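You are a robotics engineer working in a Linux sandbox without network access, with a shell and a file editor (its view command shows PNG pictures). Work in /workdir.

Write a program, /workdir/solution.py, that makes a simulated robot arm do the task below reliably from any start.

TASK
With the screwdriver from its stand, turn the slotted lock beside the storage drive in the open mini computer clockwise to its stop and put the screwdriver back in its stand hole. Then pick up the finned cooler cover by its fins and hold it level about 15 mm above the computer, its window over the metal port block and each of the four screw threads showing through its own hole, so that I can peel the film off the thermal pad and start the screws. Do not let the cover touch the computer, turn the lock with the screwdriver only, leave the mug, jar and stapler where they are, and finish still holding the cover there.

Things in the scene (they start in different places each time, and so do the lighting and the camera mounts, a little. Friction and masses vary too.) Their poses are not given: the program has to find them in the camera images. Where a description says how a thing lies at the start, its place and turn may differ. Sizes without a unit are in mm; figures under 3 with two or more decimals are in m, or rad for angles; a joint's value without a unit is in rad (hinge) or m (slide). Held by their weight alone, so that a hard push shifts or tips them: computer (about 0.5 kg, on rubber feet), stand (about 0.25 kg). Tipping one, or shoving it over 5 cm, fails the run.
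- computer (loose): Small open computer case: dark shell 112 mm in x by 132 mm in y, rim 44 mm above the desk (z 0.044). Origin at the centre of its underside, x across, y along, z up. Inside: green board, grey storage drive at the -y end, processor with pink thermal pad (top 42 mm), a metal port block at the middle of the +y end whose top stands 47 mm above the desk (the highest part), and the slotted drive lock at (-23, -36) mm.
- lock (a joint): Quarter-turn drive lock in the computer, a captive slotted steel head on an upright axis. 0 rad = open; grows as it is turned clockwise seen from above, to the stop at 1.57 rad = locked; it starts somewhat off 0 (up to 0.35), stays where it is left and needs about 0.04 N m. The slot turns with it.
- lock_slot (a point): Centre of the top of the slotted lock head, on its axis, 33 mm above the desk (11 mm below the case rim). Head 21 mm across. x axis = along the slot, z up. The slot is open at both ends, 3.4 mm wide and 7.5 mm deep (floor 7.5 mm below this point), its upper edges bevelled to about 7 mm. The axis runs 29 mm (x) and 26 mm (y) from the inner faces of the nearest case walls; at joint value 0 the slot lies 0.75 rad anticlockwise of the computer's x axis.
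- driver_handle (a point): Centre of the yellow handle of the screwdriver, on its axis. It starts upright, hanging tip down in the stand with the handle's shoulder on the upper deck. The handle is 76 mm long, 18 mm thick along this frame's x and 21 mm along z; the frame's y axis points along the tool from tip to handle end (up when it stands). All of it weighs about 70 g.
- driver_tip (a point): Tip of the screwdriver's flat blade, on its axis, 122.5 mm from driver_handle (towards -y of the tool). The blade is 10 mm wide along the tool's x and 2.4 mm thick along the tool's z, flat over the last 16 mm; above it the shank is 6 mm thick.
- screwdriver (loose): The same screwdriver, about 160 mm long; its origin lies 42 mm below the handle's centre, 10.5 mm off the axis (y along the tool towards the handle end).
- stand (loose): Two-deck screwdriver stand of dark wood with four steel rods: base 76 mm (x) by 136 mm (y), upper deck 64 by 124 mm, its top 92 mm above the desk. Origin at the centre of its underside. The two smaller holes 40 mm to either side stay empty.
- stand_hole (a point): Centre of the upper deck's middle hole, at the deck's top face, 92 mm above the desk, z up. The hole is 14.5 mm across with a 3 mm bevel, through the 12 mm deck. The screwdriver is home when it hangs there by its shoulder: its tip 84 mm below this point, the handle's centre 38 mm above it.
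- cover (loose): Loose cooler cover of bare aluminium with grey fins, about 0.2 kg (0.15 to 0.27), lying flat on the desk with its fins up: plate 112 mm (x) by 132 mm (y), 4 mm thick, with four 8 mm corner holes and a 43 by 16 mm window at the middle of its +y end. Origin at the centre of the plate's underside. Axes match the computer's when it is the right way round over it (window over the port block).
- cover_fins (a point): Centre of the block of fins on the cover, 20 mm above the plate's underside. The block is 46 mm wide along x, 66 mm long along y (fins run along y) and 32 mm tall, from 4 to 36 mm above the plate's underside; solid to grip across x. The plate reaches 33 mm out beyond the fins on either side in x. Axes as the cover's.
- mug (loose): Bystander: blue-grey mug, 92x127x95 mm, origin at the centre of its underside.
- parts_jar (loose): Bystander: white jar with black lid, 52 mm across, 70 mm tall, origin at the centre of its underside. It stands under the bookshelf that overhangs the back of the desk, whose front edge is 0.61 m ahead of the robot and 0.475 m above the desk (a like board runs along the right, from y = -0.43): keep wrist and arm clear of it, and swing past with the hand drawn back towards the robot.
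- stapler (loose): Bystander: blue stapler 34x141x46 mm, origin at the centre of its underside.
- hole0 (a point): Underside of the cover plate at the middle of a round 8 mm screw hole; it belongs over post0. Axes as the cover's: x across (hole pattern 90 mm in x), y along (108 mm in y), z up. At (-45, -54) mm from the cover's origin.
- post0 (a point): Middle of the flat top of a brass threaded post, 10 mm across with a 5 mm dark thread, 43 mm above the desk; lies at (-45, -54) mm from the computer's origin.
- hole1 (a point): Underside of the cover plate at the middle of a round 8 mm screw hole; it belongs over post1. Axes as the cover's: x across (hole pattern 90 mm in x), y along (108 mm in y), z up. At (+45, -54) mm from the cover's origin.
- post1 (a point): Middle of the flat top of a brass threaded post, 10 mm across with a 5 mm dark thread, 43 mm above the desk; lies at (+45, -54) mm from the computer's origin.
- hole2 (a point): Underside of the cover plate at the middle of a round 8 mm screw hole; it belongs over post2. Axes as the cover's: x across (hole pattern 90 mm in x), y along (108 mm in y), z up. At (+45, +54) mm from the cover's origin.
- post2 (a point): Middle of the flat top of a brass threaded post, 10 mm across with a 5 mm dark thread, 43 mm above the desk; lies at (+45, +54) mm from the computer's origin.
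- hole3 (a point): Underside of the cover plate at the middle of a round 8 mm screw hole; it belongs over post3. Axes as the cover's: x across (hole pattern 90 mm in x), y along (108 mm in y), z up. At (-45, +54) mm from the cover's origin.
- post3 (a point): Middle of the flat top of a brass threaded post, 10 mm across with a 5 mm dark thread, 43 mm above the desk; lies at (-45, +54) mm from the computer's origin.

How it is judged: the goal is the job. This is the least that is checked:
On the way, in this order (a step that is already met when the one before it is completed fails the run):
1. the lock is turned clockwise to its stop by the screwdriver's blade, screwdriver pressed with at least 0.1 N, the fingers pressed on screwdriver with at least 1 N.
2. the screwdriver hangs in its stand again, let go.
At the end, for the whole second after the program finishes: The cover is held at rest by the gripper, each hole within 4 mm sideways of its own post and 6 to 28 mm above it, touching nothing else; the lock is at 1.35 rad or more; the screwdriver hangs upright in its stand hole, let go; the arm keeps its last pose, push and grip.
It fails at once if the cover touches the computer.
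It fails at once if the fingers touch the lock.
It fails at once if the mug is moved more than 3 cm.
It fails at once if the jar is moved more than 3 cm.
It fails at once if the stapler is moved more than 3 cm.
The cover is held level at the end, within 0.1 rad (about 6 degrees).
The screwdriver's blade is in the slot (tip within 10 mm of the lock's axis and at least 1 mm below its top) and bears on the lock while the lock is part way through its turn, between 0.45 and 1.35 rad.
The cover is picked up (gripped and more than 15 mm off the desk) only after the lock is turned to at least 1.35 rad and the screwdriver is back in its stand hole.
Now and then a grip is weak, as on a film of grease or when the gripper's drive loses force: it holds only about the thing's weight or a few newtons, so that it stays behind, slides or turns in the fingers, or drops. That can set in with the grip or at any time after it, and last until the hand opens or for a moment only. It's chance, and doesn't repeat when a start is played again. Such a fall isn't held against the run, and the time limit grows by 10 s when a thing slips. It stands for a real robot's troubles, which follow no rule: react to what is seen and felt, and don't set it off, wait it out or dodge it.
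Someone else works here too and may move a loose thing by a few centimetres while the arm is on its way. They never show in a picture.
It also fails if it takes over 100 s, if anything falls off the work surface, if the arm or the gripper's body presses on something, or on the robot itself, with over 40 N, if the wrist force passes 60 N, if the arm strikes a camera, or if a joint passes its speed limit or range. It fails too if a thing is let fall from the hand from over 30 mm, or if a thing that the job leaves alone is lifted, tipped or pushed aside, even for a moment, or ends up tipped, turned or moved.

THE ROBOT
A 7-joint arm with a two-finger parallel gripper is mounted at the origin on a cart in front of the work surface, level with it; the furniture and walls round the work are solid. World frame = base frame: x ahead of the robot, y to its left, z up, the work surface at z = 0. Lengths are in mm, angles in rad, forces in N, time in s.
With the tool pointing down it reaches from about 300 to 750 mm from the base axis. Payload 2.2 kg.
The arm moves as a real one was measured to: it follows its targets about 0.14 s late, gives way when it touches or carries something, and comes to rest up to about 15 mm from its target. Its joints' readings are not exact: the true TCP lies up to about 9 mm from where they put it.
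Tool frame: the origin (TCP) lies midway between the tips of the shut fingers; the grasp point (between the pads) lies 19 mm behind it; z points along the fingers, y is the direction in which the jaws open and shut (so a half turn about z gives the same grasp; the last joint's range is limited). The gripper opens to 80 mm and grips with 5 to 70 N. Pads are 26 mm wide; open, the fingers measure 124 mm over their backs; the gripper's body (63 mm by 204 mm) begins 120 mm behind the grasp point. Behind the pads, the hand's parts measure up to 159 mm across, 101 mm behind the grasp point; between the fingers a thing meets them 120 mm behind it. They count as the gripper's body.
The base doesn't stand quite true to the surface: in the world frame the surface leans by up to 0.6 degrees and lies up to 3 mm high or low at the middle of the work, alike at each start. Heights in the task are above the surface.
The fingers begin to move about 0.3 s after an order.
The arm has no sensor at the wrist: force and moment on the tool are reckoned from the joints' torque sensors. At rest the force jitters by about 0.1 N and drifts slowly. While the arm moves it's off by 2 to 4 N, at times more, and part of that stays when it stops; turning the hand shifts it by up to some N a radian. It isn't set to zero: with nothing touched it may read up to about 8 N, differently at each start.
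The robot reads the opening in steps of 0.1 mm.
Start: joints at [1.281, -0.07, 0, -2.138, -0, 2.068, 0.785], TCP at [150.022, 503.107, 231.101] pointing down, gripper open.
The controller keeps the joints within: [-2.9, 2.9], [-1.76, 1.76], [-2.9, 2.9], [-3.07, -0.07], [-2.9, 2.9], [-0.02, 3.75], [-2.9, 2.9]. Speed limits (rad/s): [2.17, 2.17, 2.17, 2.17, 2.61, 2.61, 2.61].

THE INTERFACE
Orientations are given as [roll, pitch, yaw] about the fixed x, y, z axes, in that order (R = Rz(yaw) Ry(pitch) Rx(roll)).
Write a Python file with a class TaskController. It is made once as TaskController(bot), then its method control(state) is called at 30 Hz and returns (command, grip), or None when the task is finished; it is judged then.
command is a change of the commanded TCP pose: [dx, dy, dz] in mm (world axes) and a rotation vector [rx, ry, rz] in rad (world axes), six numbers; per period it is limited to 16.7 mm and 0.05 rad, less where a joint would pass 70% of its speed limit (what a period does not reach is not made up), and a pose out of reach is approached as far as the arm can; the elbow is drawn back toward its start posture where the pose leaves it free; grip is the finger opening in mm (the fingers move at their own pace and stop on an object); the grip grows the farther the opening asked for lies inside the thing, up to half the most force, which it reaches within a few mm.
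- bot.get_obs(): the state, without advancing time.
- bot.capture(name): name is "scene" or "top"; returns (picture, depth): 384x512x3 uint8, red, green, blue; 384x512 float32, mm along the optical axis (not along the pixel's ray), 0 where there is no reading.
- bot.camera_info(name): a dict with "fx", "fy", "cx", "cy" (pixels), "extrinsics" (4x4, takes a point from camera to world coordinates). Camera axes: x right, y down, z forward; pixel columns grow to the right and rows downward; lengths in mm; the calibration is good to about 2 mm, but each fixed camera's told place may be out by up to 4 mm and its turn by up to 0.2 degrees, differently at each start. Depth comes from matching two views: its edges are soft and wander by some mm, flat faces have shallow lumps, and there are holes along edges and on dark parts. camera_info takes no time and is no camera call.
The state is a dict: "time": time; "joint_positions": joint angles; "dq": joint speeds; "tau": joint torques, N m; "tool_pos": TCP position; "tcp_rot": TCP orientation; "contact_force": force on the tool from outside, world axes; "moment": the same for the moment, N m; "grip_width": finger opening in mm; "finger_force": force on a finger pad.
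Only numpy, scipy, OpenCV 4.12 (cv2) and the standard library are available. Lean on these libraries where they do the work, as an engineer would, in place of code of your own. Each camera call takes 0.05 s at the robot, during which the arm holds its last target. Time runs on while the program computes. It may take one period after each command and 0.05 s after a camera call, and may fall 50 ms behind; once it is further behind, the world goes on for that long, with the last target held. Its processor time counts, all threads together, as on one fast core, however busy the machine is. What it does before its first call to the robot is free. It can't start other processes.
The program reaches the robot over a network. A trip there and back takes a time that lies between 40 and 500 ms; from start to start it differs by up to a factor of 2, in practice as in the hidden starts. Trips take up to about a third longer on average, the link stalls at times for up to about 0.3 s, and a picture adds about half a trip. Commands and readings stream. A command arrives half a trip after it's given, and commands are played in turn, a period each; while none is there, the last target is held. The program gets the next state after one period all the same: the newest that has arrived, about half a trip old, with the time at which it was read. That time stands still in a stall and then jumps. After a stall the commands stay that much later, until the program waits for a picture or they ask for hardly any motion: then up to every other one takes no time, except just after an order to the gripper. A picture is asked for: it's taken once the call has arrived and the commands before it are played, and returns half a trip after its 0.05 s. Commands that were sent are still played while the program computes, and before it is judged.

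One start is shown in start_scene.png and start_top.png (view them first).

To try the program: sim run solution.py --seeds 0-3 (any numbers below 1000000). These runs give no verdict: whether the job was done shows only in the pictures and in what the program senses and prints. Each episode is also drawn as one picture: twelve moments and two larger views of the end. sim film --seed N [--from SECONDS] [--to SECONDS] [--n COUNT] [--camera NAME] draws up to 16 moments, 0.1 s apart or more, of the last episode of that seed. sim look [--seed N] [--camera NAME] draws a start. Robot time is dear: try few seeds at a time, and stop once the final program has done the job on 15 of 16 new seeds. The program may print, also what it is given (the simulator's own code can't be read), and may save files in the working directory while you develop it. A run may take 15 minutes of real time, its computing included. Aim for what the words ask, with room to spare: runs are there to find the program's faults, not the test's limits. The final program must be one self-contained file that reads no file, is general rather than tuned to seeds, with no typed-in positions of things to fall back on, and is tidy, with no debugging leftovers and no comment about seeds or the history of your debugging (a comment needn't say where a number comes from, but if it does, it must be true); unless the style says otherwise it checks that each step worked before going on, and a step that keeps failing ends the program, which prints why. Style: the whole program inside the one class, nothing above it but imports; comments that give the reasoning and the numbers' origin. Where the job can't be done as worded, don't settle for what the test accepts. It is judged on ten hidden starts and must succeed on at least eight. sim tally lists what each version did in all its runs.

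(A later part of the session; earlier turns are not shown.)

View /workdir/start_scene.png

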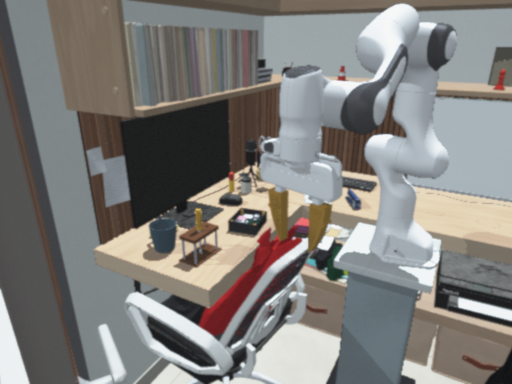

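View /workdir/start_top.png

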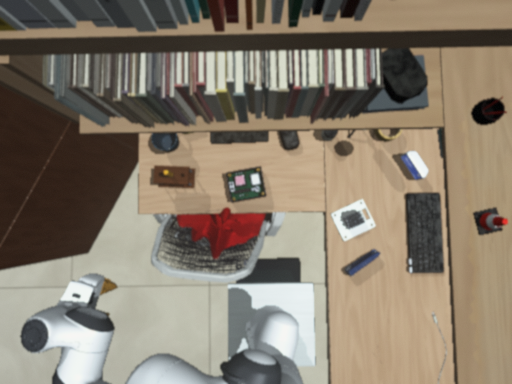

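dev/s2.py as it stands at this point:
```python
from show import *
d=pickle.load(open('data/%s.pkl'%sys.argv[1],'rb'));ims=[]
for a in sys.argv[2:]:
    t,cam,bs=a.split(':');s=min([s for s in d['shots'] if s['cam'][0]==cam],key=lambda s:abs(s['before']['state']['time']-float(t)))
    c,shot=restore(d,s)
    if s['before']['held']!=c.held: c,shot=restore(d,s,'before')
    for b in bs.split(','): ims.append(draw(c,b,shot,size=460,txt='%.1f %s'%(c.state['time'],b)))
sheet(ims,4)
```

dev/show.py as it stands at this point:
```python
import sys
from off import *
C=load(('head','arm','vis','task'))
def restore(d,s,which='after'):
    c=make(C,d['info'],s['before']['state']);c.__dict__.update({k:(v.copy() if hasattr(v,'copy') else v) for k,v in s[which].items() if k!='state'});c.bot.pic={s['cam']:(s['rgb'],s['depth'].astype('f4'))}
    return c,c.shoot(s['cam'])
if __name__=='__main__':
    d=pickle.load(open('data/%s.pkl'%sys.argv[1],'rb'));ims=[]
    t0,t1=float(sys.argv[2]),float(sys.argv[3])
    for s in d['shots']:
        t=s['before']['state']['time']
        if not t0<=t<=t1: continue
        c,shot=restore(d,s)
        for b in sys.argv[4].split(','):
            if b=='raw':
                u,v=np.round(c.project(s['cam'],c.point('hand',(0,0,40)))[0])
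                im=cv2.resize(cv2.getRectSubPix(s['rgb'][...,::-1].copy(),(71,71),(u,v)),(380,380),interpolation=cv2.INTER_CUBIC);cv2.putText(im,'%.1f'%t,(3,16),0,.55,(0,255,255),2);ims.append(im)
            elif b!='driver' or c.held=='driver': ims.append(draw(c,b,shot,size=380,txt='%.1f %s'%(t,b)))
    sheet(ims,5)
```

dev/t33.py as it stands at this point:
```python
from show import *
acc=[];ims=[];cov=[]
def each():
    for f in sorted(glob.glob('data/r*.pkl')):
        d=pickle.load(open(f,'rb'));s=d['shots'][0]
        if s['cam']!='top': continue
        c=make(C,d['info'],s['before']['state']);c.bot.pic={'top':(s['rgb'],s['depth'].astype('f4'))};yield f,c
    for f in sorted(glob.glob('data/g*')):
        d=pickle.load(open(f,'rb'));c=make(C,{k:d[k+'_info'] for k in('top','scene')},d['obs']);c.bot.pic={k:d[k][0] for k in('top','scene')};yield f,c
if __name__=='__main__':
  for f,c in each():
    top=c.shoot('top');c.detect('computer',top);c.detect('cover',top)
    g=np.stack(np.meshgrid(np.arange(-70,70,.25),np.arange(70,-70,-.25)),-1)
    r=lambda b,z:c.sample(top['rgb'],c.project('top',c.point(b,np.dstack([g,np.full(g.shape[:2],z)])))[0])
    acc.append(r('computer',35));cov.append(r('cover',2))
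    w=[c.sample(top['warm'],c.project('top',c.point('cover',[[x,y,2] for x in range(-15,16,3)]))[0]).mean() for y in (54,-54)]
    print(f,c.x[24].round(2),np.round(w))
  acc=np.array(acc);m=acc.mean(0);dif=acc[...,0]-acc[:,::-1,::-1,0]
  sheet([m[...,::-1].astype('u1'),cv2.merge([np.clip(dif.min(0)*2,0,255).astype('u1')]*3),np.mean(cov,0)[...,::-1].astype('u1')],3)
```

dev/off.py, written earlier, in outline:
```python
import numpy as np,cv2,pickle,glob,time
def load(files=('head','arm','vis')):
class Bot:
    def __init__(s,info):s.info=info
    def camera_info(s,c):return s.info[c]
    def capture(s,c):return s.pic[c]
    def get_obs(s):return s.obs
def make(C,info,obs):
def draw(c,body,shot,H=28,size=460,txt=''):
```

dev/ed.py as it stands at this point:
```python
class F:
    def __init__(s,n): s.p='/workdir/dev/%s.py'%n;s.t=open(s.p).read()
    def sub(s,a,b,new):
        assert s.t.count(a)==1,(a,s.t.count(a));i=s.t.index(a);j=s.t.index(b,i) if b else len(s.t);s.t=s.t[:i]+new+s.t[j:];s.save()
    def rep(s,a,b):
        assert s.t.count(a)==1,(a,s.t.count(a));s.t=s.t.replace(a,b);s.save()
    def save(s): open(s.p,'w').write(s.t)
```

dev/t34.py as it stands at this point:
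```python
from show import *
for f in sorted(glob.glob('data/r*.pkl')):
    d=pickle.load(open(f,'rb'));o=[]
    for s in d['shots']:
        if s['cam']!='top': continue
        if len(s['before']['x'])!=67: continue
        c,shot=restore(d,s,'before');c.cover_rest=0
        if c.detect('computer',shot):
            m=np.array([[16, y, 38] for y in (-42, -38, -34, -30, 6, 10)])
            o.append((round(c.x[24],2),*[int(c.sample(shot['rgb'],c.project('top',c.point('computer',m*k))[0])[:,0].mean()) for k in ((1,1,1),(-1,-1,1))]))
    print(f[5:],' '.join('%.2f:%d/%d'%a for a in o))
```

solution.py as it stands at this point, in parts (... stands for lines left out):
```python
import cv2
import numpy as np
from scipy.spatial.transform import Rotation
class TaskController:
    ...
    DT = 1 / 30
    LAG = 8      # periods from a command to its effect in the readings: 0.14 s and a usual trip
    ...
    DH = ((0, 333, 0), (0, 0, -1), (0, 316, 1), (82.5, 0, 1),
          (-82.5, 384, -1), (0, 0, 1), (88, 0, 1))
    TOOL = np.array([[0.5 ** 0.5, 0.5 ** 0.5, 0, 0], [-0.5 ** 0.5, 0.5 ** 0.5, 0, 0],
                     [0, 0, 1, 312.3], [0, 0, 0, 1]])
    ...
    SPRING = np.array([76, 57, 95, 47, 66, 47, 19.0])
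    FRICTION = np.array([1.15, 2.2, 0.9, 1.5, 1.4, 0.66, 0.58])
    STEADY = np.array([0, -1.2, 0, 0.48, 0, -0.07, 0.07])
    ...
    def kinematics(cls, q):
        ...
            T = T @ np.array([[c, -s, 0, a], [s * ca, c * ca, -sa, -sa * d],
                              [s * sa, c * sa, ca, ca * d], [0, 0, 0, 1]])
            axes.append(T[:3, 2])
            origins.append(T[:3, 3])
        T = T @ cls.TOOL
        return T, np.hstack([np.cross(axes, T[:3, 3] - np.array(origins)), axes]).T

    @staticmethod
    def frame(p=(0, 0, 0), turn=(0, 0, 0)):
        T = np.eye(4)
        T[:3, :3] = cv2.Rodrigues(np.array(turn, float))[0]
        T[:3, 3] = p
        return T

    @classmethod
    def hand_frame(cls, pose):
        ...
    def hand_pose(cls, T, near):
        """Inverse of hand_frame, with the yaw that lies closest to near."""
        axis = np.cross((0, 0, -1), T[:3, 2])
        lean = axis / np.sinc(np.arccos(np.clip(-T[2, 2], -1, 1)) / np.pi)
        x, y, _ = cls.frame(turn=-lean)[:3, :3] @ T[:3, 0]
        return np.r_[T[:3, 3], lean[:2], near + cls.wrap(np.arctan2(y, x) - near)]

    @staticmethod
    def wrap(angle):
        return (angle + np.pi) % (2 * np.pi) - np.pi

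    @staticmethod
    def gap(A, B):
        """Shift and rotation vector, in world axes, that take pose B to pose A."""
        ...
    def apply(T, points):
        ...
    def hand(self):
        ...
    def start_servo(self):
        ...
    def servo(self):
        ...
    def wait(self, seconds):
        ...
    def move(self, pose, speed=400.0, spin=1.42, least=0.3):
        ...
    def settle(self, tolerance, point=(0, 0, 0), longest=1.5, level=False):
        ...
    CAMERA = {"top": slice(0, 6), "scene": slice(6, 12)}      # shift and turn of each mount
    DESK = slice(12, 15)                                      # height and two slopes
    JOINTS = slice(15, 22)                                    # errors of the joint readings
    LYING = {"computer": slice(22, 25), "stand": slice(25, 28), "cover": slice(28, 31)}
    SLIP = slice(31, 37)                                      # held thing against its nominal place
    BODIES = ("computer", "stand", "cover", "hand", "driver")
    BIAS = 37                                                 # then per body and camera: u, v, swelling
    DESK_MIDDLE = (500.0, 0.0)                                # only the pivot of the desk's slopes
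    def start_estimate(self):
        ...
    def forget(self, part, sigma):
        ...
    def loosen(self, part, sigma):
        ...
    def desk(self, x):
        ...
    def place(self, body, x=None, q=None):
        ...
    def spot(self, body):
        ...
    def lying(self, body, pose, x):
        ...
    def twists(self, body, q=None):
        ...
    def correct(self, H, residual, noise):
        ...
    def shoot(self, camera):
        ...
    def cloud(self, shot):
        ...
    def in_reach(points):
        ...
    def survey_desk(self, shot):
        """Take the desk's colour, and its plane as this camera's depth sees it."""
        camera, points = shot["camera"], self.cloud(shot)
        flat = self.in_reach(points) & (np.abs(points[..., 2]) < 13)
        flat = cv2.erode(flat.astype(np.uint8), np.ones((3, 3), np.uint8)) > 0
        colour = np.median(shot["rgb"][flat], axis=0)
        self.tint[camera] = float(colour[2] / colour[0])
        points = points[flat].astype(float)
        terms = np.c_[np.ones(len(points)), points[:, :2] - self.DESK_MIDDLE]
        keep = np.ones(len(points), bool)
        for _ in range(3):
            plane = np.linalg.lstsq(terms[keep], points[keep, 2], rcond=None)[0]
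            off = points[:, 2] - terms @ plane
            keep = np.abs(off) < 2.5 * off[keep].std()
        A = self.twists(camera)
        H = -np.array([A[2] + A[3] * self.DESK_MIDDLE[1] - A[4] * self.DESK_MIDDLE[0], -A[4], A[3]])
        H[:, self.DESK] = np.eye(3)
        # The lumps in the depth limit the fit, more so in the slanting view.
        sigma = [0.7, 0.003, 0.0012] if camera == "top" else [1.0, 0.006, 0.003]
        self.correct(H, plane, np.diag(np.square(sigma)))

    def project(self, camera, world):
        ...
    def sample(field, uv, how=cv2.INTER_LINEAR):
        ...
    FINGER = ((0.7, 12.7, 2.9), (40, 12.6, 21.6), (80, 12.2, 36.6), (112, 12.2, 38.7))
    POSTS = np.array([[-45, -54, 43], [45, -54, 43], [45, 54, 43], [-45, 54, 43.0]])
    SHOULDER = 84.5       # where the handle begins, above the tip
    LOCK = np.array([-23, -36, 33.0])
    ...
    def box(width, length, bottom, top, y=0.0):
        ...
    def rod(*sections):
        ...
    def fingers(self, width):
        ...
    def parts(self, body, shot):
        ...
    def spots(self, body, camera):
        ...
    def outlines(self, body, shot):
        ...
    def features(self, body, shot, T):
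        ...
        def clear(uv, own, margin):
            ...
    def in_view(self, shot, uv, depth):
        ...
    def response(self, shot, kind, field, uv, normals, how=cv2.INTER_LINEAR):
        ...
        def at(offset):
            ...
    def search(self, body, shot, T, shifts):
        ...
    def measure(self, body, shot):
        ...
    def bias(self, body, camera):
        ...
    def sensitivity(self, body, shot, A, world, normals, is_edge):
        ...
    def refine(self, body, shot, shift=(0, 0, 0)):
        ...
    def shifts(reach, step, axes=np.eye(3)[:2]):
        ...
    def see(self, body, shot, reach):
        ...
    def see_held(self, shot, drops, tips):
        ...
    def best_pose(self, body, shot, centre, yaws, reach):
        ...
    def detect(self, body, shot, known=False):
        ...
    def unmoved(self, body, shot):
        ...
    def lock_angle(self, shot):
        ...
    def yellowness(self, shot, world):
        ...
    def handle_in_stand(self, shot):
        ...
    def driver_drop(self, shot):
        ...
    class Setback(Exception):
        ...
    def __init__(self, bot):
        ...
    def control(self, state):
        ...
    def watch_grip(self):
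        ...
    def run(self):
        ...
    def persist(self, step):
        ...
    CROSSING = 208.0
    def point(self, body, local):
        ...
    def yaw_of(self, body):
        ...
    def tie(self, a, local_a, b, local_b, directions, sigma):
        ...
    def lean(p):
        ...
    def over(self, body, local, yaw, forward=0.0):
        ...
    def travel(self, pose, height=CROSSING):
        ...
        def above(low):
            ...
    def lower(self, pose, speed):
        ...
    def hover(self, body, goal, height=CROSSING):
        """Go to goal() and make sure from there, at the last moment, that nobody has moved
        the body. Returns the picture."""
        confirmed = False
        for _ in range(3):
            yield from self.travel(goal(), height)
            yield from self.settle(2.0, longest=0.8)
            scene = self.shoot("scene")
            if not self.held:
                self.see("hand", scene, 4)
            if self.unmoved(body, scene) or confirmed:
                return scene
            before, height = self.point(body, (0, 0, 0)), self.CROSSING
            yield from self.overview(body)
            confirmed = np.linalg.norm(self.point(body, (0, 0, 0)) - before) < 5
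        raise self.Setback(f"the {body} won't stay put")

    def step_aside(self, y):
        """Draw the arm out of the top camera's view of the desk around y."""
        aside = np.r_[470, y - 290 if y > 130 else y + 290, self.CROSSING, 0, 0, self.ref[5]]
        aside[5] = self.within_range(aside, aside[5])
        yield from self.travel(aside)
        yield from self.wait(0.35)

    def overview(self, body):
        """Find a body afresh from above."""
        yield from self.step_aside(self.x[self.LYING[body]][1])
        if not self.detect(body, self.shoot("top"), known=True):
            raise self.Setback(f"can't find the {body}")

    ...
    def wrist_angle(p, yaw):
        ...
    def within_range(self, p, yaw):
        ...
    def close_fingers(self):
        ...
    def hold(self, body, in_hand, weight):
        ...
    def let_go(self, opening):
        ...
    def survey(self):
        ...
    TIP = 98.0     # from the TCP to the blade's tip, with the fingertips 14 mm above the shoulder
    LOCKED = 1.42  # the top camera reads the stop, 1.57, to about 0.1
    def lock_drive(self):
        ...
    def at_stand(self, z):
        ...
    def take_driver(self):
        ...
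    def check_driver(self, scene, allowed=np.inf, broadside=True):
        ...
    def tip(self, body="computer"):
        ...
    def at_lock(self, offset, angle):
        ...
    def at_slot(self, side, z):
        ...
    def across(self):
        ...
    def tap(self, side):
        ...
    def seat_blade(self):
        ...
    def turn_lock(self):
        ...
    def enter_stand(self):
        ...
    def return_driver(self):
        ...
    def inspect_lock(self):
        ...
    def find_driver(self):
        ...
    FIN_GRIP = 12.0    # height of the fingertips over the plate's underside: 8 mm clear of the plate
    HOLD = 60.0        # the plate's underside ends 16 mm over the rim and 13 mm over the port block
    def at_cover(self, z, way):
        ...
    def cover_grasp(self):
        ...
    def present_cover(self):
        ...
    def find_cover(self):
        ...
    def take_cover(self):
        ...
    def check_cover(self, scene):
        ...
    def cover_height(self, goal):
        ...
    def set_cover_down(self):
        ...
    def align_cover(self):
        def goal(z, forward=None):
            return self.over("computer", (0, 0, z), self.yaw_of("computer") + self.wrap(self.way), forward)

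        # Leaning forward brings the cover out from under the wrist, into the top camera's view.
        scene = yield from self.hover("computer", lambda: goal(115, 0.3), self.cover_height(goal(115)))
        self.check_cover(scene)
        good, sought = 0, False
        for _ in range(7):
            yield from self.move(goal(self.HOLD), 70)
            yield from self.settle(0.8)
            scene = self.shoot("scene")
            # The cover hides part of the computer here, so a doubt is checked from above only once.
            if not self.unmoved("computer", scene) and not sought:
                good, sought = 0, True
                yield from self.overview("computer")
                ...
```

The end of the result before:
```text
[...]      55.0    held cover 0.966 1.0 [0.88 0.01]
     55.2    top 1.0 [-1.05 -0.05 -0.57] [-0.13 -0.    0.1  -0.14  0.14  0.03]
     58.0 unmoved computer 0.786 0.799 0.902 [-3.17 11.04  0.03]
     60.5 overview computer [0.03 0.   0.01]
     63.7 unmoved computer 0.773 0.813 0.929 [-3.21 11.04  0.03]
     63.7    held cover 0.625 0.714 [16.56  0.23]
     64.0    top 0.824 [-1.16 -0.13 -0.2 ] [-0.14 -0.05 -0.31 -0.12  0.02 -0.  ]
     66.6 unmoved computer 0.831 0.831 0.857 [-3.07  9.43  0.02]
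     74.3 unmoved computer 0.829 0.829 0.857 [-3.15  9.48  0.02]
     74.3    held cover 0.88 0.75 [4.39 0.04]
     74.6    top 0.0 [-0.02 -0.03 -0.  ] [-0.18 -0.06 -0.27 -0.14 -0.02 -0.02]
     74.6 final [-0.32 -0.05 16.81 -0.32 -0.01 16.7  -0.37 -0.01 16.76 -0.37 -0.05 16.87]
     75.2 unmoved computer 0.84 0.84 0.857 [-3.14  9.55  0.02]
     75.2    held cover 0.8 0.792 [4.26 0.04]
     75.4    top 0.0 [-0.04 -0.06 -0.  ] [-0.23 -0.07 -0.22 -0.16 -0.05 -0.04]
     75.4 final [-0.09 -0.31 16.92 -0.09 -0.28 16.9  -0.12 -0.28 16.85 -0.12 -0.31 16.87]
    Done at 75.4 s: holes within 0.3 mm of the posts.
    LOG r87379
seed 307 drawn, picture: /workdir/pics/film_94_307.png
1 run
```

```bash
cd /workdir && python3 dev/s2.py r87379 0:t:computer 18:s:computer,hand 20.6:t:computer 63.7:s:cover 64:t:cover 75.2:s:cover,computer
```

View /workdir/pics/a.png

View /workdir/pics/film_94_307.png

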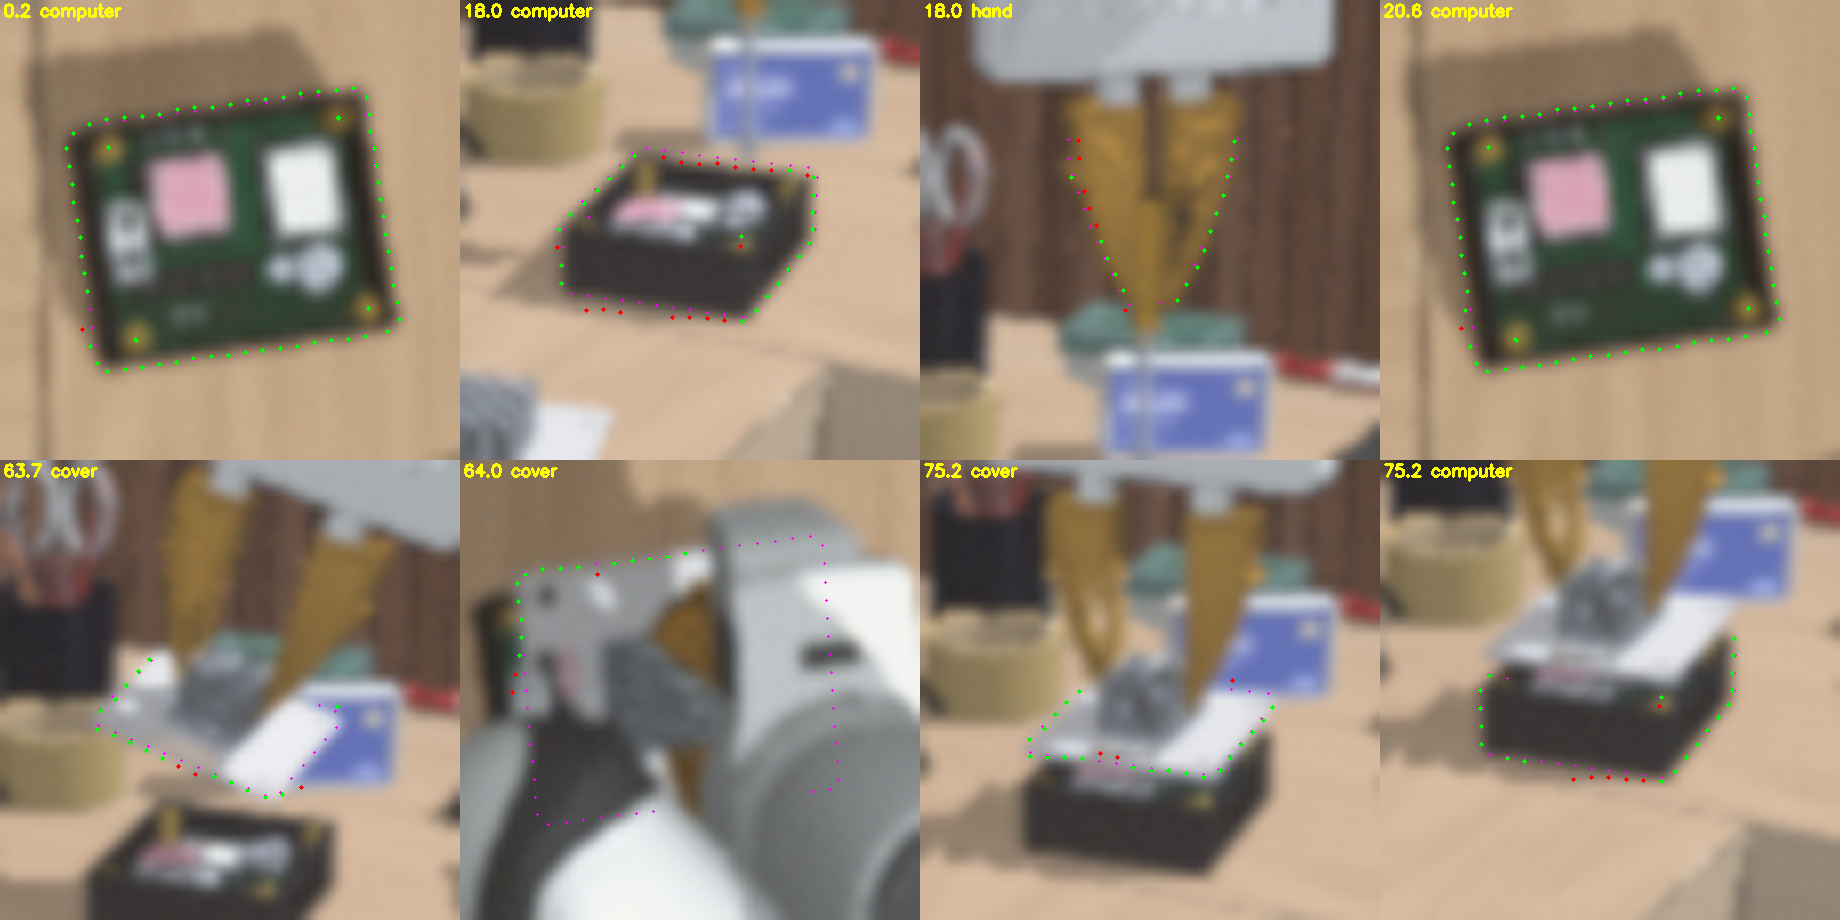

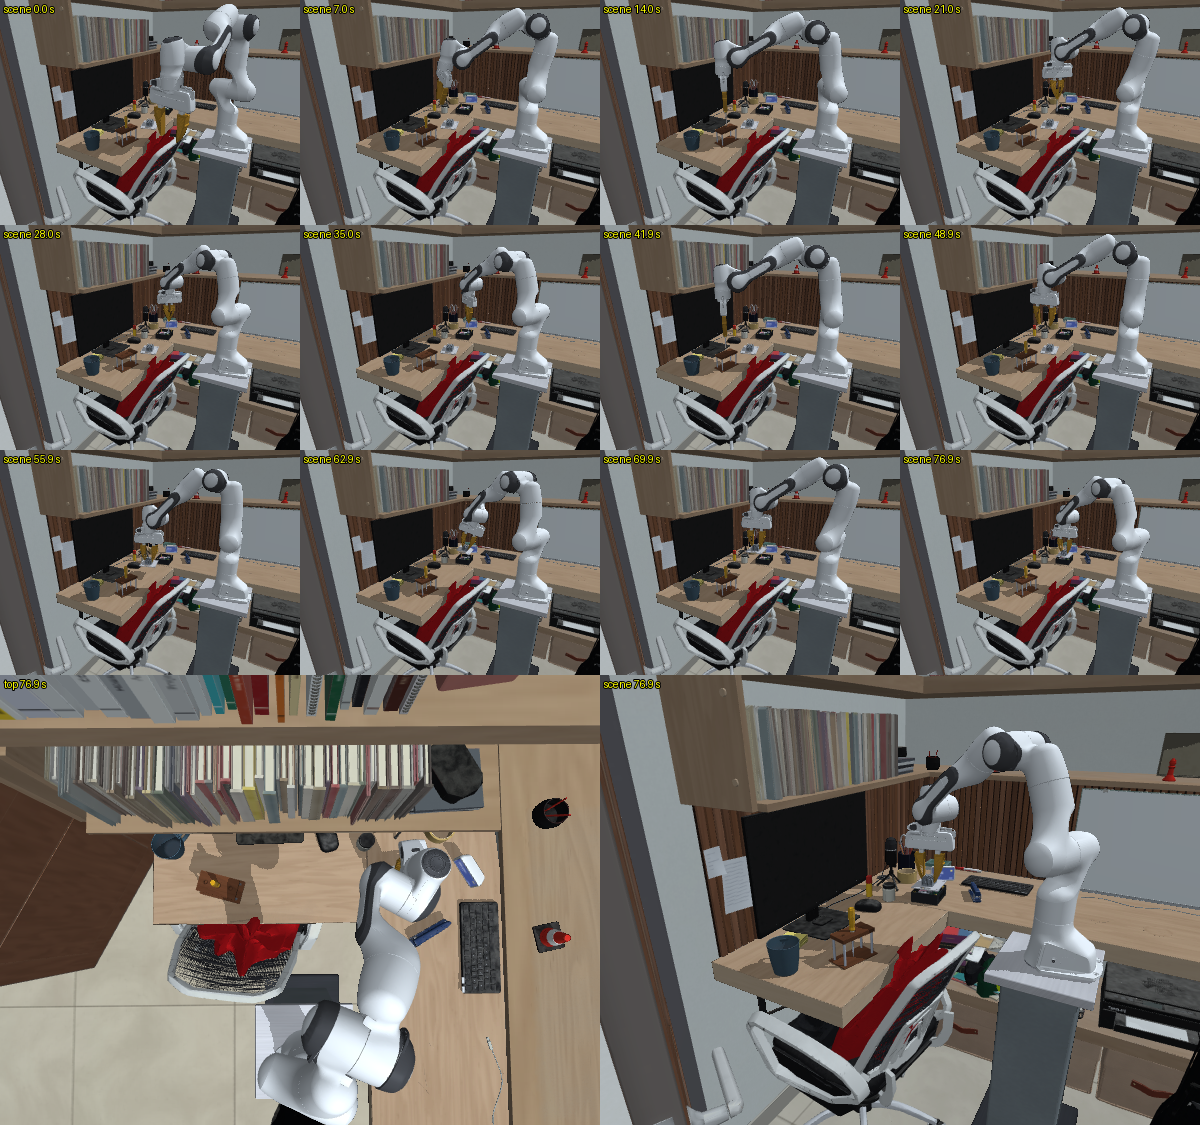

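```bash
cd /workdir/dev && python3 - <<'E'
from ed import F
t=F('task')
t.sub('''            before, height = self.point(body, (0, 0, 0)), self.CROSSING''','''        raise self.Setback(f"the {body} won't stay put")''','''            confirmed, height = (yield from self.overview(body, scene)), self.CROSSING
''')
t.sub('''    def overview(self, body):''','''    @staticmethod
    def wrist_angle''','''    def overview(self, body, doubt=None):
        """Find a body afresh from above; True if it hasn't moved. In that case a side picture
        that cast doubt on it shows an error of the calibration, and is used to mend that."""
        before = self.point(body, (0, 0, 0))
        yield from self.step_aside(before[1])
        if not self.detect(body, self.shoot("top"), known=True):
            raise self.Setback(f"can't find the {body}")
        self.note('overview',body,self.point(body, (0, 0, 0)) - before)
        same = np.linalg.norm(self.point(body, (0, 0, 0)) - before) < 5
        if same and doubt is not None:
            self.refine(body, doubt)
        return same

''')
t.rep('yield from self.overview("computer")','yield from self.overview("computer", scene)')
E
cat > t37.py <<'E'
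from show import *
d=pickle.load(open('data/r87379.pkl','rb'))
g=lambda t,cam:min([s for s in d['shots'] if s['cam']==cam],key=lambda s:abs(s['before']['state']['time']-t))
_,a=restore(d,g(18,'scene'));_,b=restore(d,g(23.5,'scene'));c,_=restore(d,g(20.6,'top'));c.note=lambda *a:print(*a)
q=b['q'];rel=lambda:c.apply(np.linalg.inv(c.place('computer')),c.apply(c.place('driver',q=q),(0,0,0)))
print(rel(),c.x[:15]*np.r_[1,1,1,[1e3]*3,1,1,1,[1e3]*3,1,1e3,1e3],np.sqrt(np.diag(c.P))[12:15]*[1,1e3,1e3])
print(c.refine('computer',a),rel(),c.x[:15]*np.r_[1,1,1,[1e3]*3,1,1,1,[1e3]*3,1,1e3,1e3],c.x[37:43])
print(c.unmoved('computer',b),rel())
E
cd ..; python3 dev/t37.py
```

```text
[-21.53 -35.64  63.3 ] [-2.24 -1.29  2.72 -1.99  0.63  0.43  0.55 -0.95  1.62 -1.37 -2.46 -0.28 -1.9  -0.65 -9.13] [1.26 2.41 1.5 ]
0.6976744186046512 [-21.99 -35.94  63.63] [-2.28 -1.7   2.62 -1.64  0.59  0.94  0.76 -0.84  1.36 -1.81 -2.38 -0.46 -1.95 -0.4  -8.58] [ 0.   -0.02  0.06  0.02  0.04 -0.11]
unmoved computer 0.8288456797599792 0.8422482013702393 0.8837209302325582 [-3.6  10.46  0.03]
False [-21.99 -35.94  63.63]
```

```bash
cd /workdir && cat > dev/t38.py <<'E'
from show import *
d=pickle.load(open('data/%s.pkl'%sys.argv[1],'rb'));S=d['shots']
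K=np.r_[1,1,1,[1e3]*3,1,1,1,[1e3]*3,1,1e3,1e3]
c=make(C,d['info'],S[0]['before']['state']);c.note=lambda *a:print(*a)
def sh(s): c.bot.obs=s['before']['state'];c.bot.pic={s['cam']:(s['rgb'],s['depth'].astype('f4'))};return c.shoot(s['cam'])
top=sh(S[0]);print('top desk',c.x[:15]*K);sc=sh(S[1]);print('scene desk',c.x[:15]*K)
ims=[]
for b in c.LYING:
    c.detect(b,top);print(b,c.see(b,sc,14),c.x[:15]*K);ims.append(draw(c,b,sc))
for s in (top,sc):
    P=c.cloud(s);ok=c.in_reach(P)&(abs(P[...,2])<10)
    print(s['camera'],[(y,round(float(np.median(P[...,2][ok&(abs(P[...,1]-y)<50)&(P[...,0]>430)])),1)) for y in range(-500,401,100)])
print(c.see('hand',sc,18),c.x[:15]*K)
for i in (2,4):
    t=sh(S[i]);s=sh(S[i+1]);print(c.see('hand',s,10),c.see('hand',t,14),c.x[:15]*K);ims.append(draw(c,'hand',s));ims.append(draw(c,'hand',t))
ims.append(draw(c,'computer',s))
sheet(ims)
E
python3 dev/t38.py r87379
```

View /workdir/pics/a.png

```text
top desk [-0.   -0.    2.78  0.53 -0.72 -0.    0.    0.    0.    0.    0.    0.   -1.78 -4.77 -5.97]
scene desk [-0.   -0.    1.82 -0.95 -1.59 -0.    0.    0.    2.36 -0.55  0.02  0.   -2.68 -2.11 -7.89]
computer 0.875 [-1.26 -0.43  1.91 -1.2  -0.47 -0.2   1.36  0.48  2.28 -0.44 -0.4   1.69 -2.68 -2.64 -8.12]
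stand 0.7457627118644068 [-1.7   0.35  1.89 -1.06  0.25  0.55  1.91 -0.33  2.46 -0.29 -0.82  1.09 -2.79 -0.87 -8.15]
cover 0.85 [-1.77  0.4   1.85 -0.94  0.16  0.58  1.96 -0.35  2.48 -0.41 -0.64  1.09 -2.77 -0.61 -8.  ]
top [(-500, -5.1), (-400, -5.2), (-300, -1.1), (-200, -4.3), (-100, -4.3), (0, -1.9), (100, -1.9), (200, -3.2), (300, -3.5), (400, -3.5)]
scene [(-500, nan), (-400, 3.0), (-300, -5.0), (-200, -2.5), (-100, -4.3), (0, 1.2), (100, 0.5), (200, -0.1), (300, -0.1), (400, -1.2)]
0.7857142857142857 [-1.99 -0.17  2.26 -1.2   0.22  0.41  1.75 -1.13  2.55 -0.34 -1.38  0.65 -2.33 -0.49 -8.16]
0.8666666666666667 0.717948717948718 [-2.02 -1.76  2.08 -1.96  0.47  0.14  0.7  -1.45  2.12 -0.73 -1.74  0.16 -2.55 -0.72 -8.94]
0.76 0.9473684210526315 [-2.08 -1.49  2.09 -1.85  0.56  0.21  0.63 -0.92  2.32 -0.61 -1.86 -0.07 -2.5  -0.76 -8.81]
numpy/_core/fromnumeric.py:3860: RuntimeWarning: Mean of empty slice.
  return _methods._mean(a, axis=axis, dtype=dtype,
numpy/_core/_methods.py:144: RuntimeWarning: invalid value encountered in divide
  ret = ret.dtype.type(ret / rcount)
```

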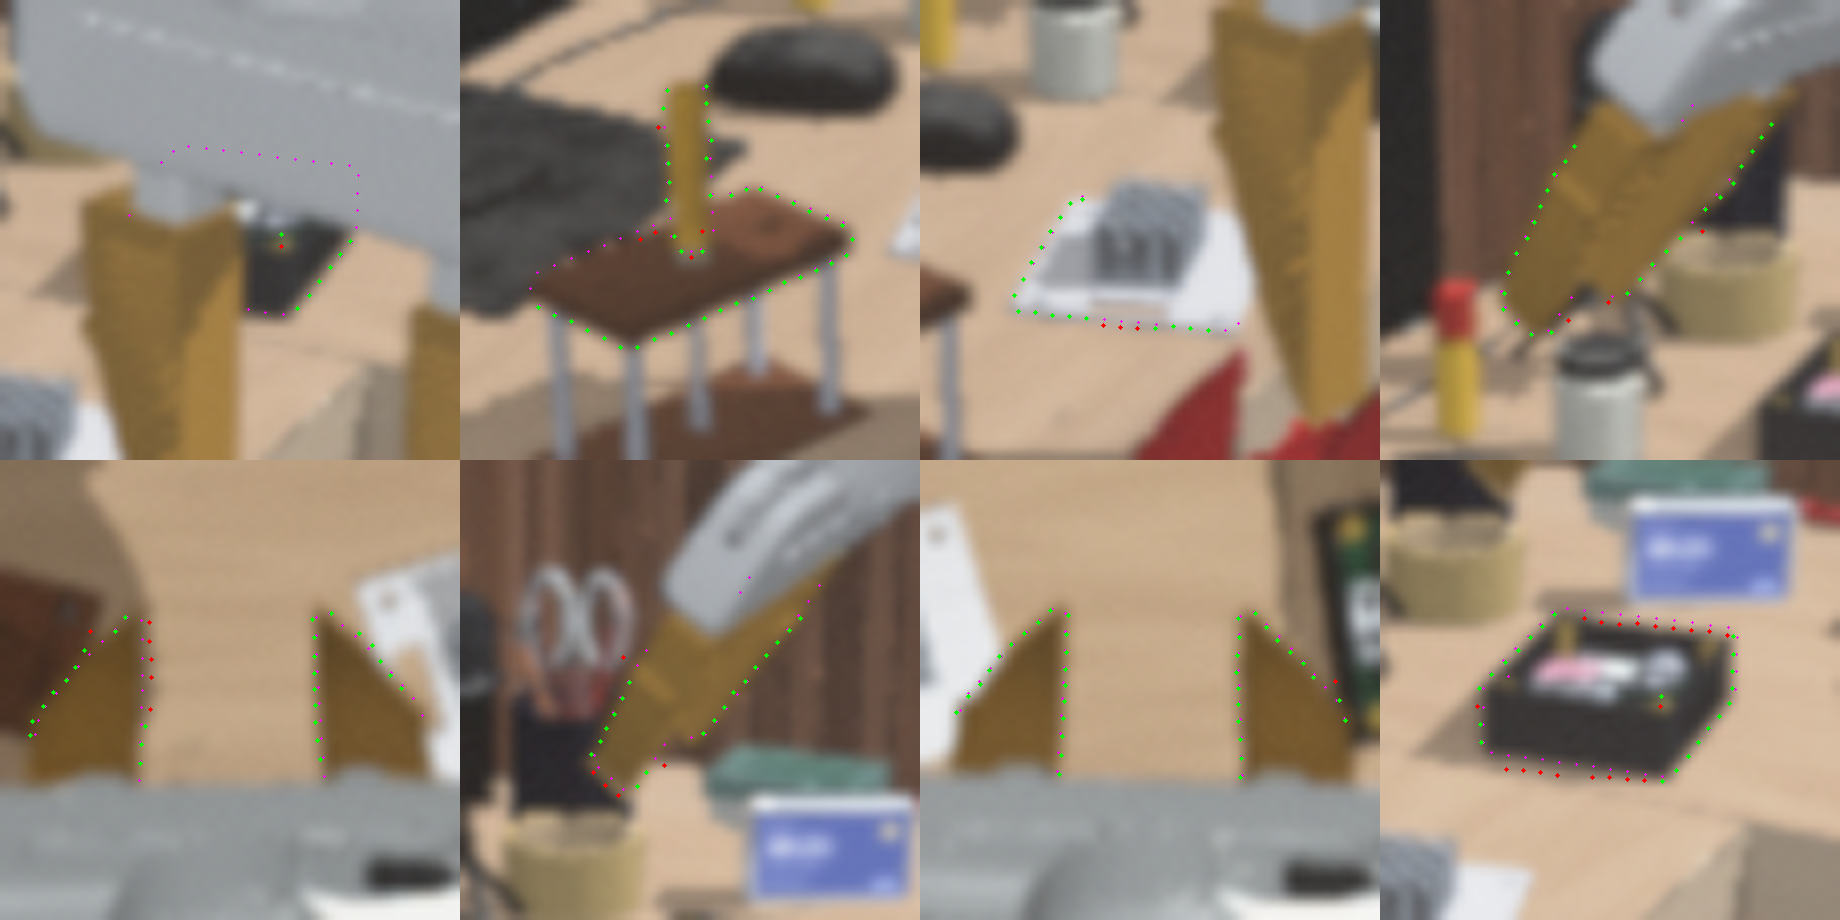

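```bash
cd /workdir && cat > dev/t39.py <<'E'
from t33 import *
K=np.r_[1,1e3,1e3];A=[]
for f,c in each():
    if 'g' in f[5:6]: continue
    d=pickle.load(open(f,'rb'));S=d['shots']
    rec=[];oc=c.correct
    c.correct=lambda H,r,n:(rec.append(r+0*H[:,0]+c.x[12:15]),oc(H,r,n))
    c.shoot('top');c.bot.pic['scene']=(S[1]['rgb'],S[1]['depth'].astype('f4'));c.shoot('scene')
    A.append(np.r_[rec[0]*K,rec[1]*K,c.x[12:15]*K,S[-1]['after']['x'][12:15]*K]);print(f[5:],A[-1])
print(np.mean(A,0));print(np.std(A,0))
E
python3 dev/t39.py
```

```text
r31063.pkl [ 4.47  5.2  -2.85 -2.99  6.18 -6.41  0.78  4.54 -4.15 -0.11  5.96 -5.49]
r34323.pkl [  3.62   4.51  -3.54   0.75  12.2  -10.32   0.88   5.32  -5.49  -0.81   6.53  -6.62]
r34664.pkl [ -4.98 -11.58  -4.78  -1.91  13.39  -8.91  -2.15  -4.1   -5.9   -2.19  -2.74  -5.5 ]
r42801.pkl [-3.06  0.66  0.21 -2.52  9.2  -1.87 -1.47  2.51 -0.69 -1.39  7.56 -2.63]
r47895.pkl [ 3.57  9.51 -1.71 -3.72 10.65 -5.82  0.35  8.16 -3.36 -0.04  7.62 -5.48]
r48993.pkl [-4.47  6.36 -5.37 -2.9  17.15 -9.85 -2.14  7.77 -6.63 -2.04  7.78 -5.08]
r61739.pkl [-1.64  6.55 -2.11  0.67 18.5  -8.79 -0.81  8.01 -4.03 -0.21  6.44 -5.02]
r66492.pkl [ 3.6   3.43 -5.27 -1.62 12.42 -9.01  0.64  4.75 -6.36 -0.81  6.42 -5.76]
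r71659.pkl [ 0.91  5.13 -2.74 -0.95 14.17 -8.43 -0.19  6.2  -4.52 -1.14  8.97 -5.45]
r80024.pkl [-2.51 12.66 -5.19 -0.24 22.37 -6.4  -1.02 12.58 -5.19 -1.   11.02 -4.72]
r81254.pkl [ -2.71   4.53  -3.92  -0.28  16.52 -10.27  -1.27   6.41  -5.67  -1.12   5.14  -5.25]
r82146.pkl [ 3.36  6.83 -5.32 -0.49 18.31 -4.93  0.88  7.99 -5.02  0.53  8.61 -5.74]
r87379.pkl [ -4.85  -6.36  -6.67  -6.07   7.01 -10.49  -2.68  -2.11  -7.89  -1.23  -0.38  -9.4 ]
r87663.pkl [ 0.92  8.79 -4.36  4.9  14.36 -8.75  0.71  8.31 -5.    0.29  9.02 -5.22]
r87701.pkl [ 0.38 12.54 -3.53 -0.76 13.86 -7.69 -0.24 10.7  -4.68 -0.82  9.84 -6.52]
r89854.pkl [-1.08  8.09 -4.01 -2.35 11.18 -7.29 -0.9   7.47 -4.97 -0.91  8.28 -5.16]
r9417.pkl [-1.82  7.64 -3.31  3.19 19.15 -8.   -0.43  8.74 -4.26 -0.96  8.66 -5.95]
r96831.pkl [ 3.6   5.02 -0.89 -2.57  9.09 -5.42  0.52  5.05 -2.63  0.17  5.62 -2.27]
r97600.pkl [-5.11 -2.11 -4.53 -3.26 12.04 -9.68 -2.4   1.52 -6.07 -1.97  4.58 -5.51]
[-0.41  4.6  -3.68 -1.22 13.57 -7.81 -0.58  5.78 -4.87 -0.83  6.58 -5.41]
[3.29 5.84 1.67 2.43 4.2  2.17 1.17 3.98 1.53 0.76 3.24 1.41]
```

```bash
cd /workdir && cat > dev/t40.py <<'E'
from off import *
src=''.join(open('/workdir/dev/%s.py'%f).read() for f in ('head','arm','vis','task'))
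D=[pickle.load(open(f,'rb')) for f in sorted(glob.glob('data/r*.pkl'))]
old='[0.7, 0.003, 0.0012] if camera == "top" else [1.0, 0.006, 0.003]'
for new in (old,'[0.7, 0.005, 0.002] if camera == "top" else [1.2, 0.009, 0.004]','[1.0, 0.006, 0.003] if camera == "top" else [1.5, 0.012, 0.006]','[1.0, 0.006, 0.002] if camera == "top" else [2, 0.02, 0.012]','[1.5, 0.008, 0.005] if camera == "top" else [2, 0.02, 0.012]'):
    ns={};exec(src.replace(old,new),ns);C=ns['TaskController'];R=[]
    for d in D:
        S=d['shots'];c=make(C,d['info'],S[0]['before']['state']);ch=[];c.note=lambda *a:ch.append(a[-1]) if a[0]=='unmoved' else 0
        def sh(s): c.bot.obs=s['before']['state'];c.bot.pic={s['cam']:(s['rgb'],s['depth'].astype('f4'))};return c.shoot(s['cam'])
        top=sh(S[0]);sc=sh(S[1])
        for b in c.LYING: c.detect(b,top);c.see(b,sc,14)
        c.see('hand',sc,18)
        for i in (2,4):
            t=sh(S[i]);s=sh(S[i+1]);c.see('hand',s,10);c.see('hand',t,14)
        s=sh(S[6]);c.see('hand',s,4)
        o=[]
        for b in c.LYING:
            c.unmoved(b,s);o.append(np.hypot(*ch[-1][:2]))
        R.append(np.r_[o,c.x[12:15]*[1,1e3,1e3]])
    R=np.array(R);print(new);print(R[:,:3].T.round(1));print(R[:,3:].mean(0),R[:,3:].std(0))
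E
python3 dev/t40.py
```

```text
[0.7, 0.003, 0.0012] if camera == "top" else [1.0, 0.006, 0.003]
[[ 0.4  0.1 19.2  1.3  3.   0.9  2.8 25.  10.2  1.6  0.2  3.2 13.2  3.   1.3  4.1  2.7  5.   1. ]
 [ 0.5  1.   0.3  1.8  2.2  0.8  0.5  2.   1.2  2.4  1.4  0.6  1.5  1.2  2.1  2.2  1.5  2.8  0.7]
 [ 0.8  1.8  2.   1.9  3.2  0.1  1.   6.4  3.7  0.6  1.2  1.8  1.6  0.7  0.6  1.   1.4  0.4  1.6]]
[-0.82  6.34 -4.82] [0.98 3.17 1.41]
[0.7, 0.005, 0.002] if camera == "top" else [1.2, 0.009, 0.004]
[[ 0.3  0.  18.9  1.   2.7  1.   2.3 25.  10.2  1.4  0.3  3.2 12.1  2.4  1.1  3.4  2.4  3.9  1.1]
 [ 0.3  0.8  0.2  2.4  1.9  0.7  0.5  1.8  1.4  2.2  1.1  0.5  1.3  1.   1.9  2.   1.1  2.5  0.7]
 [ 0.7  1.7  2.2  1.9  3.1  0.2  0.9  6.1  3.7  0.6  0.9  1.6  1.1  0.7  0.8  0.9  1.6  0.2  1.6]]
[-0.72  6.31 -4.91] [0.99 2.18 1.49]
[1.0, 0.006, 0.003] if camera == "top" else [1.5, 0.012, 0.006]
[[ 0.2  0.1 19.   0.7  2.2  1.1  1.8 25.  10.2  1.4  0.3  3.6 10.9  2.   0.9  2.6  2.1  2.7  1. ]
 [ 0.1  0.7  0.2  3.3  1.5  0.7  0.4  1.4  1.5  2.   0.9  0.4  1.2  0.7  1.7  1.9  0.7  2.2  0.6]
 [ 0.8  1.5  2.2  1.8  2.7  0.8  0.8  5.7  3.8  0.7  0.8  1.4  0.6  0.6  1.   0.8  1.7  0.   1.8]]
[-0.65  6.14 -4.94] [0.95 2.04 1.72]
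[1.0, 0.006, 0.002] if camera == "top" else [2, 0.02, 0.012]
[[ 0.1  0.  19.   0.9  1.2  1.1  1.5 25.2 10.2  1.3  1.2  3.7  9.8  1.4  1.   2.1  1.7  1.6  0.9]
 [ 0.3  1.   0.4  3.5  1.8  0.7  0.4  1.2  2.   2.   1.2  0.7  1.   0.6  1.3  1.7  0.8  1.9  0.5]
 [ 0.5  2.   2.4  1.6  2.5  1.1  0.7  5.8  3.6  0.6  0.7  1.3  0.4  0.7  1.8  0.7  2.4  0.1  1.7]]
[-0.66  5.8  -4.4 ] [0.94 2.12 1.52]
[1.5, 0.008, 0.005] if camera == "top" else [2, 0.02, 0.012]
[[ 0.1  0.1 19.   0.5  1.8  1.1  1.4 25.  10.2  1.2  0.3  4.4  9.   1.4  0.8  1.7  1.8  1.2  0.9]
 [ 0.3  0.5  0.2  4.8  1.1  0.7  0.3  1.1  1.8  2.1  0.7  0.4  1.1  0.6  1.4  1.7  0.3  1.8  0.5]
 [ 0.9  1.2  2.   1.6  2.5  1.2  0.6  5.3  3.6  0.7  0.7  1.1  0.6  0.6  1.4  0.6  1.8  0.3  1.7]]
[-0.58  5.99 -4.99] [0.88 1.96 2.12]
```

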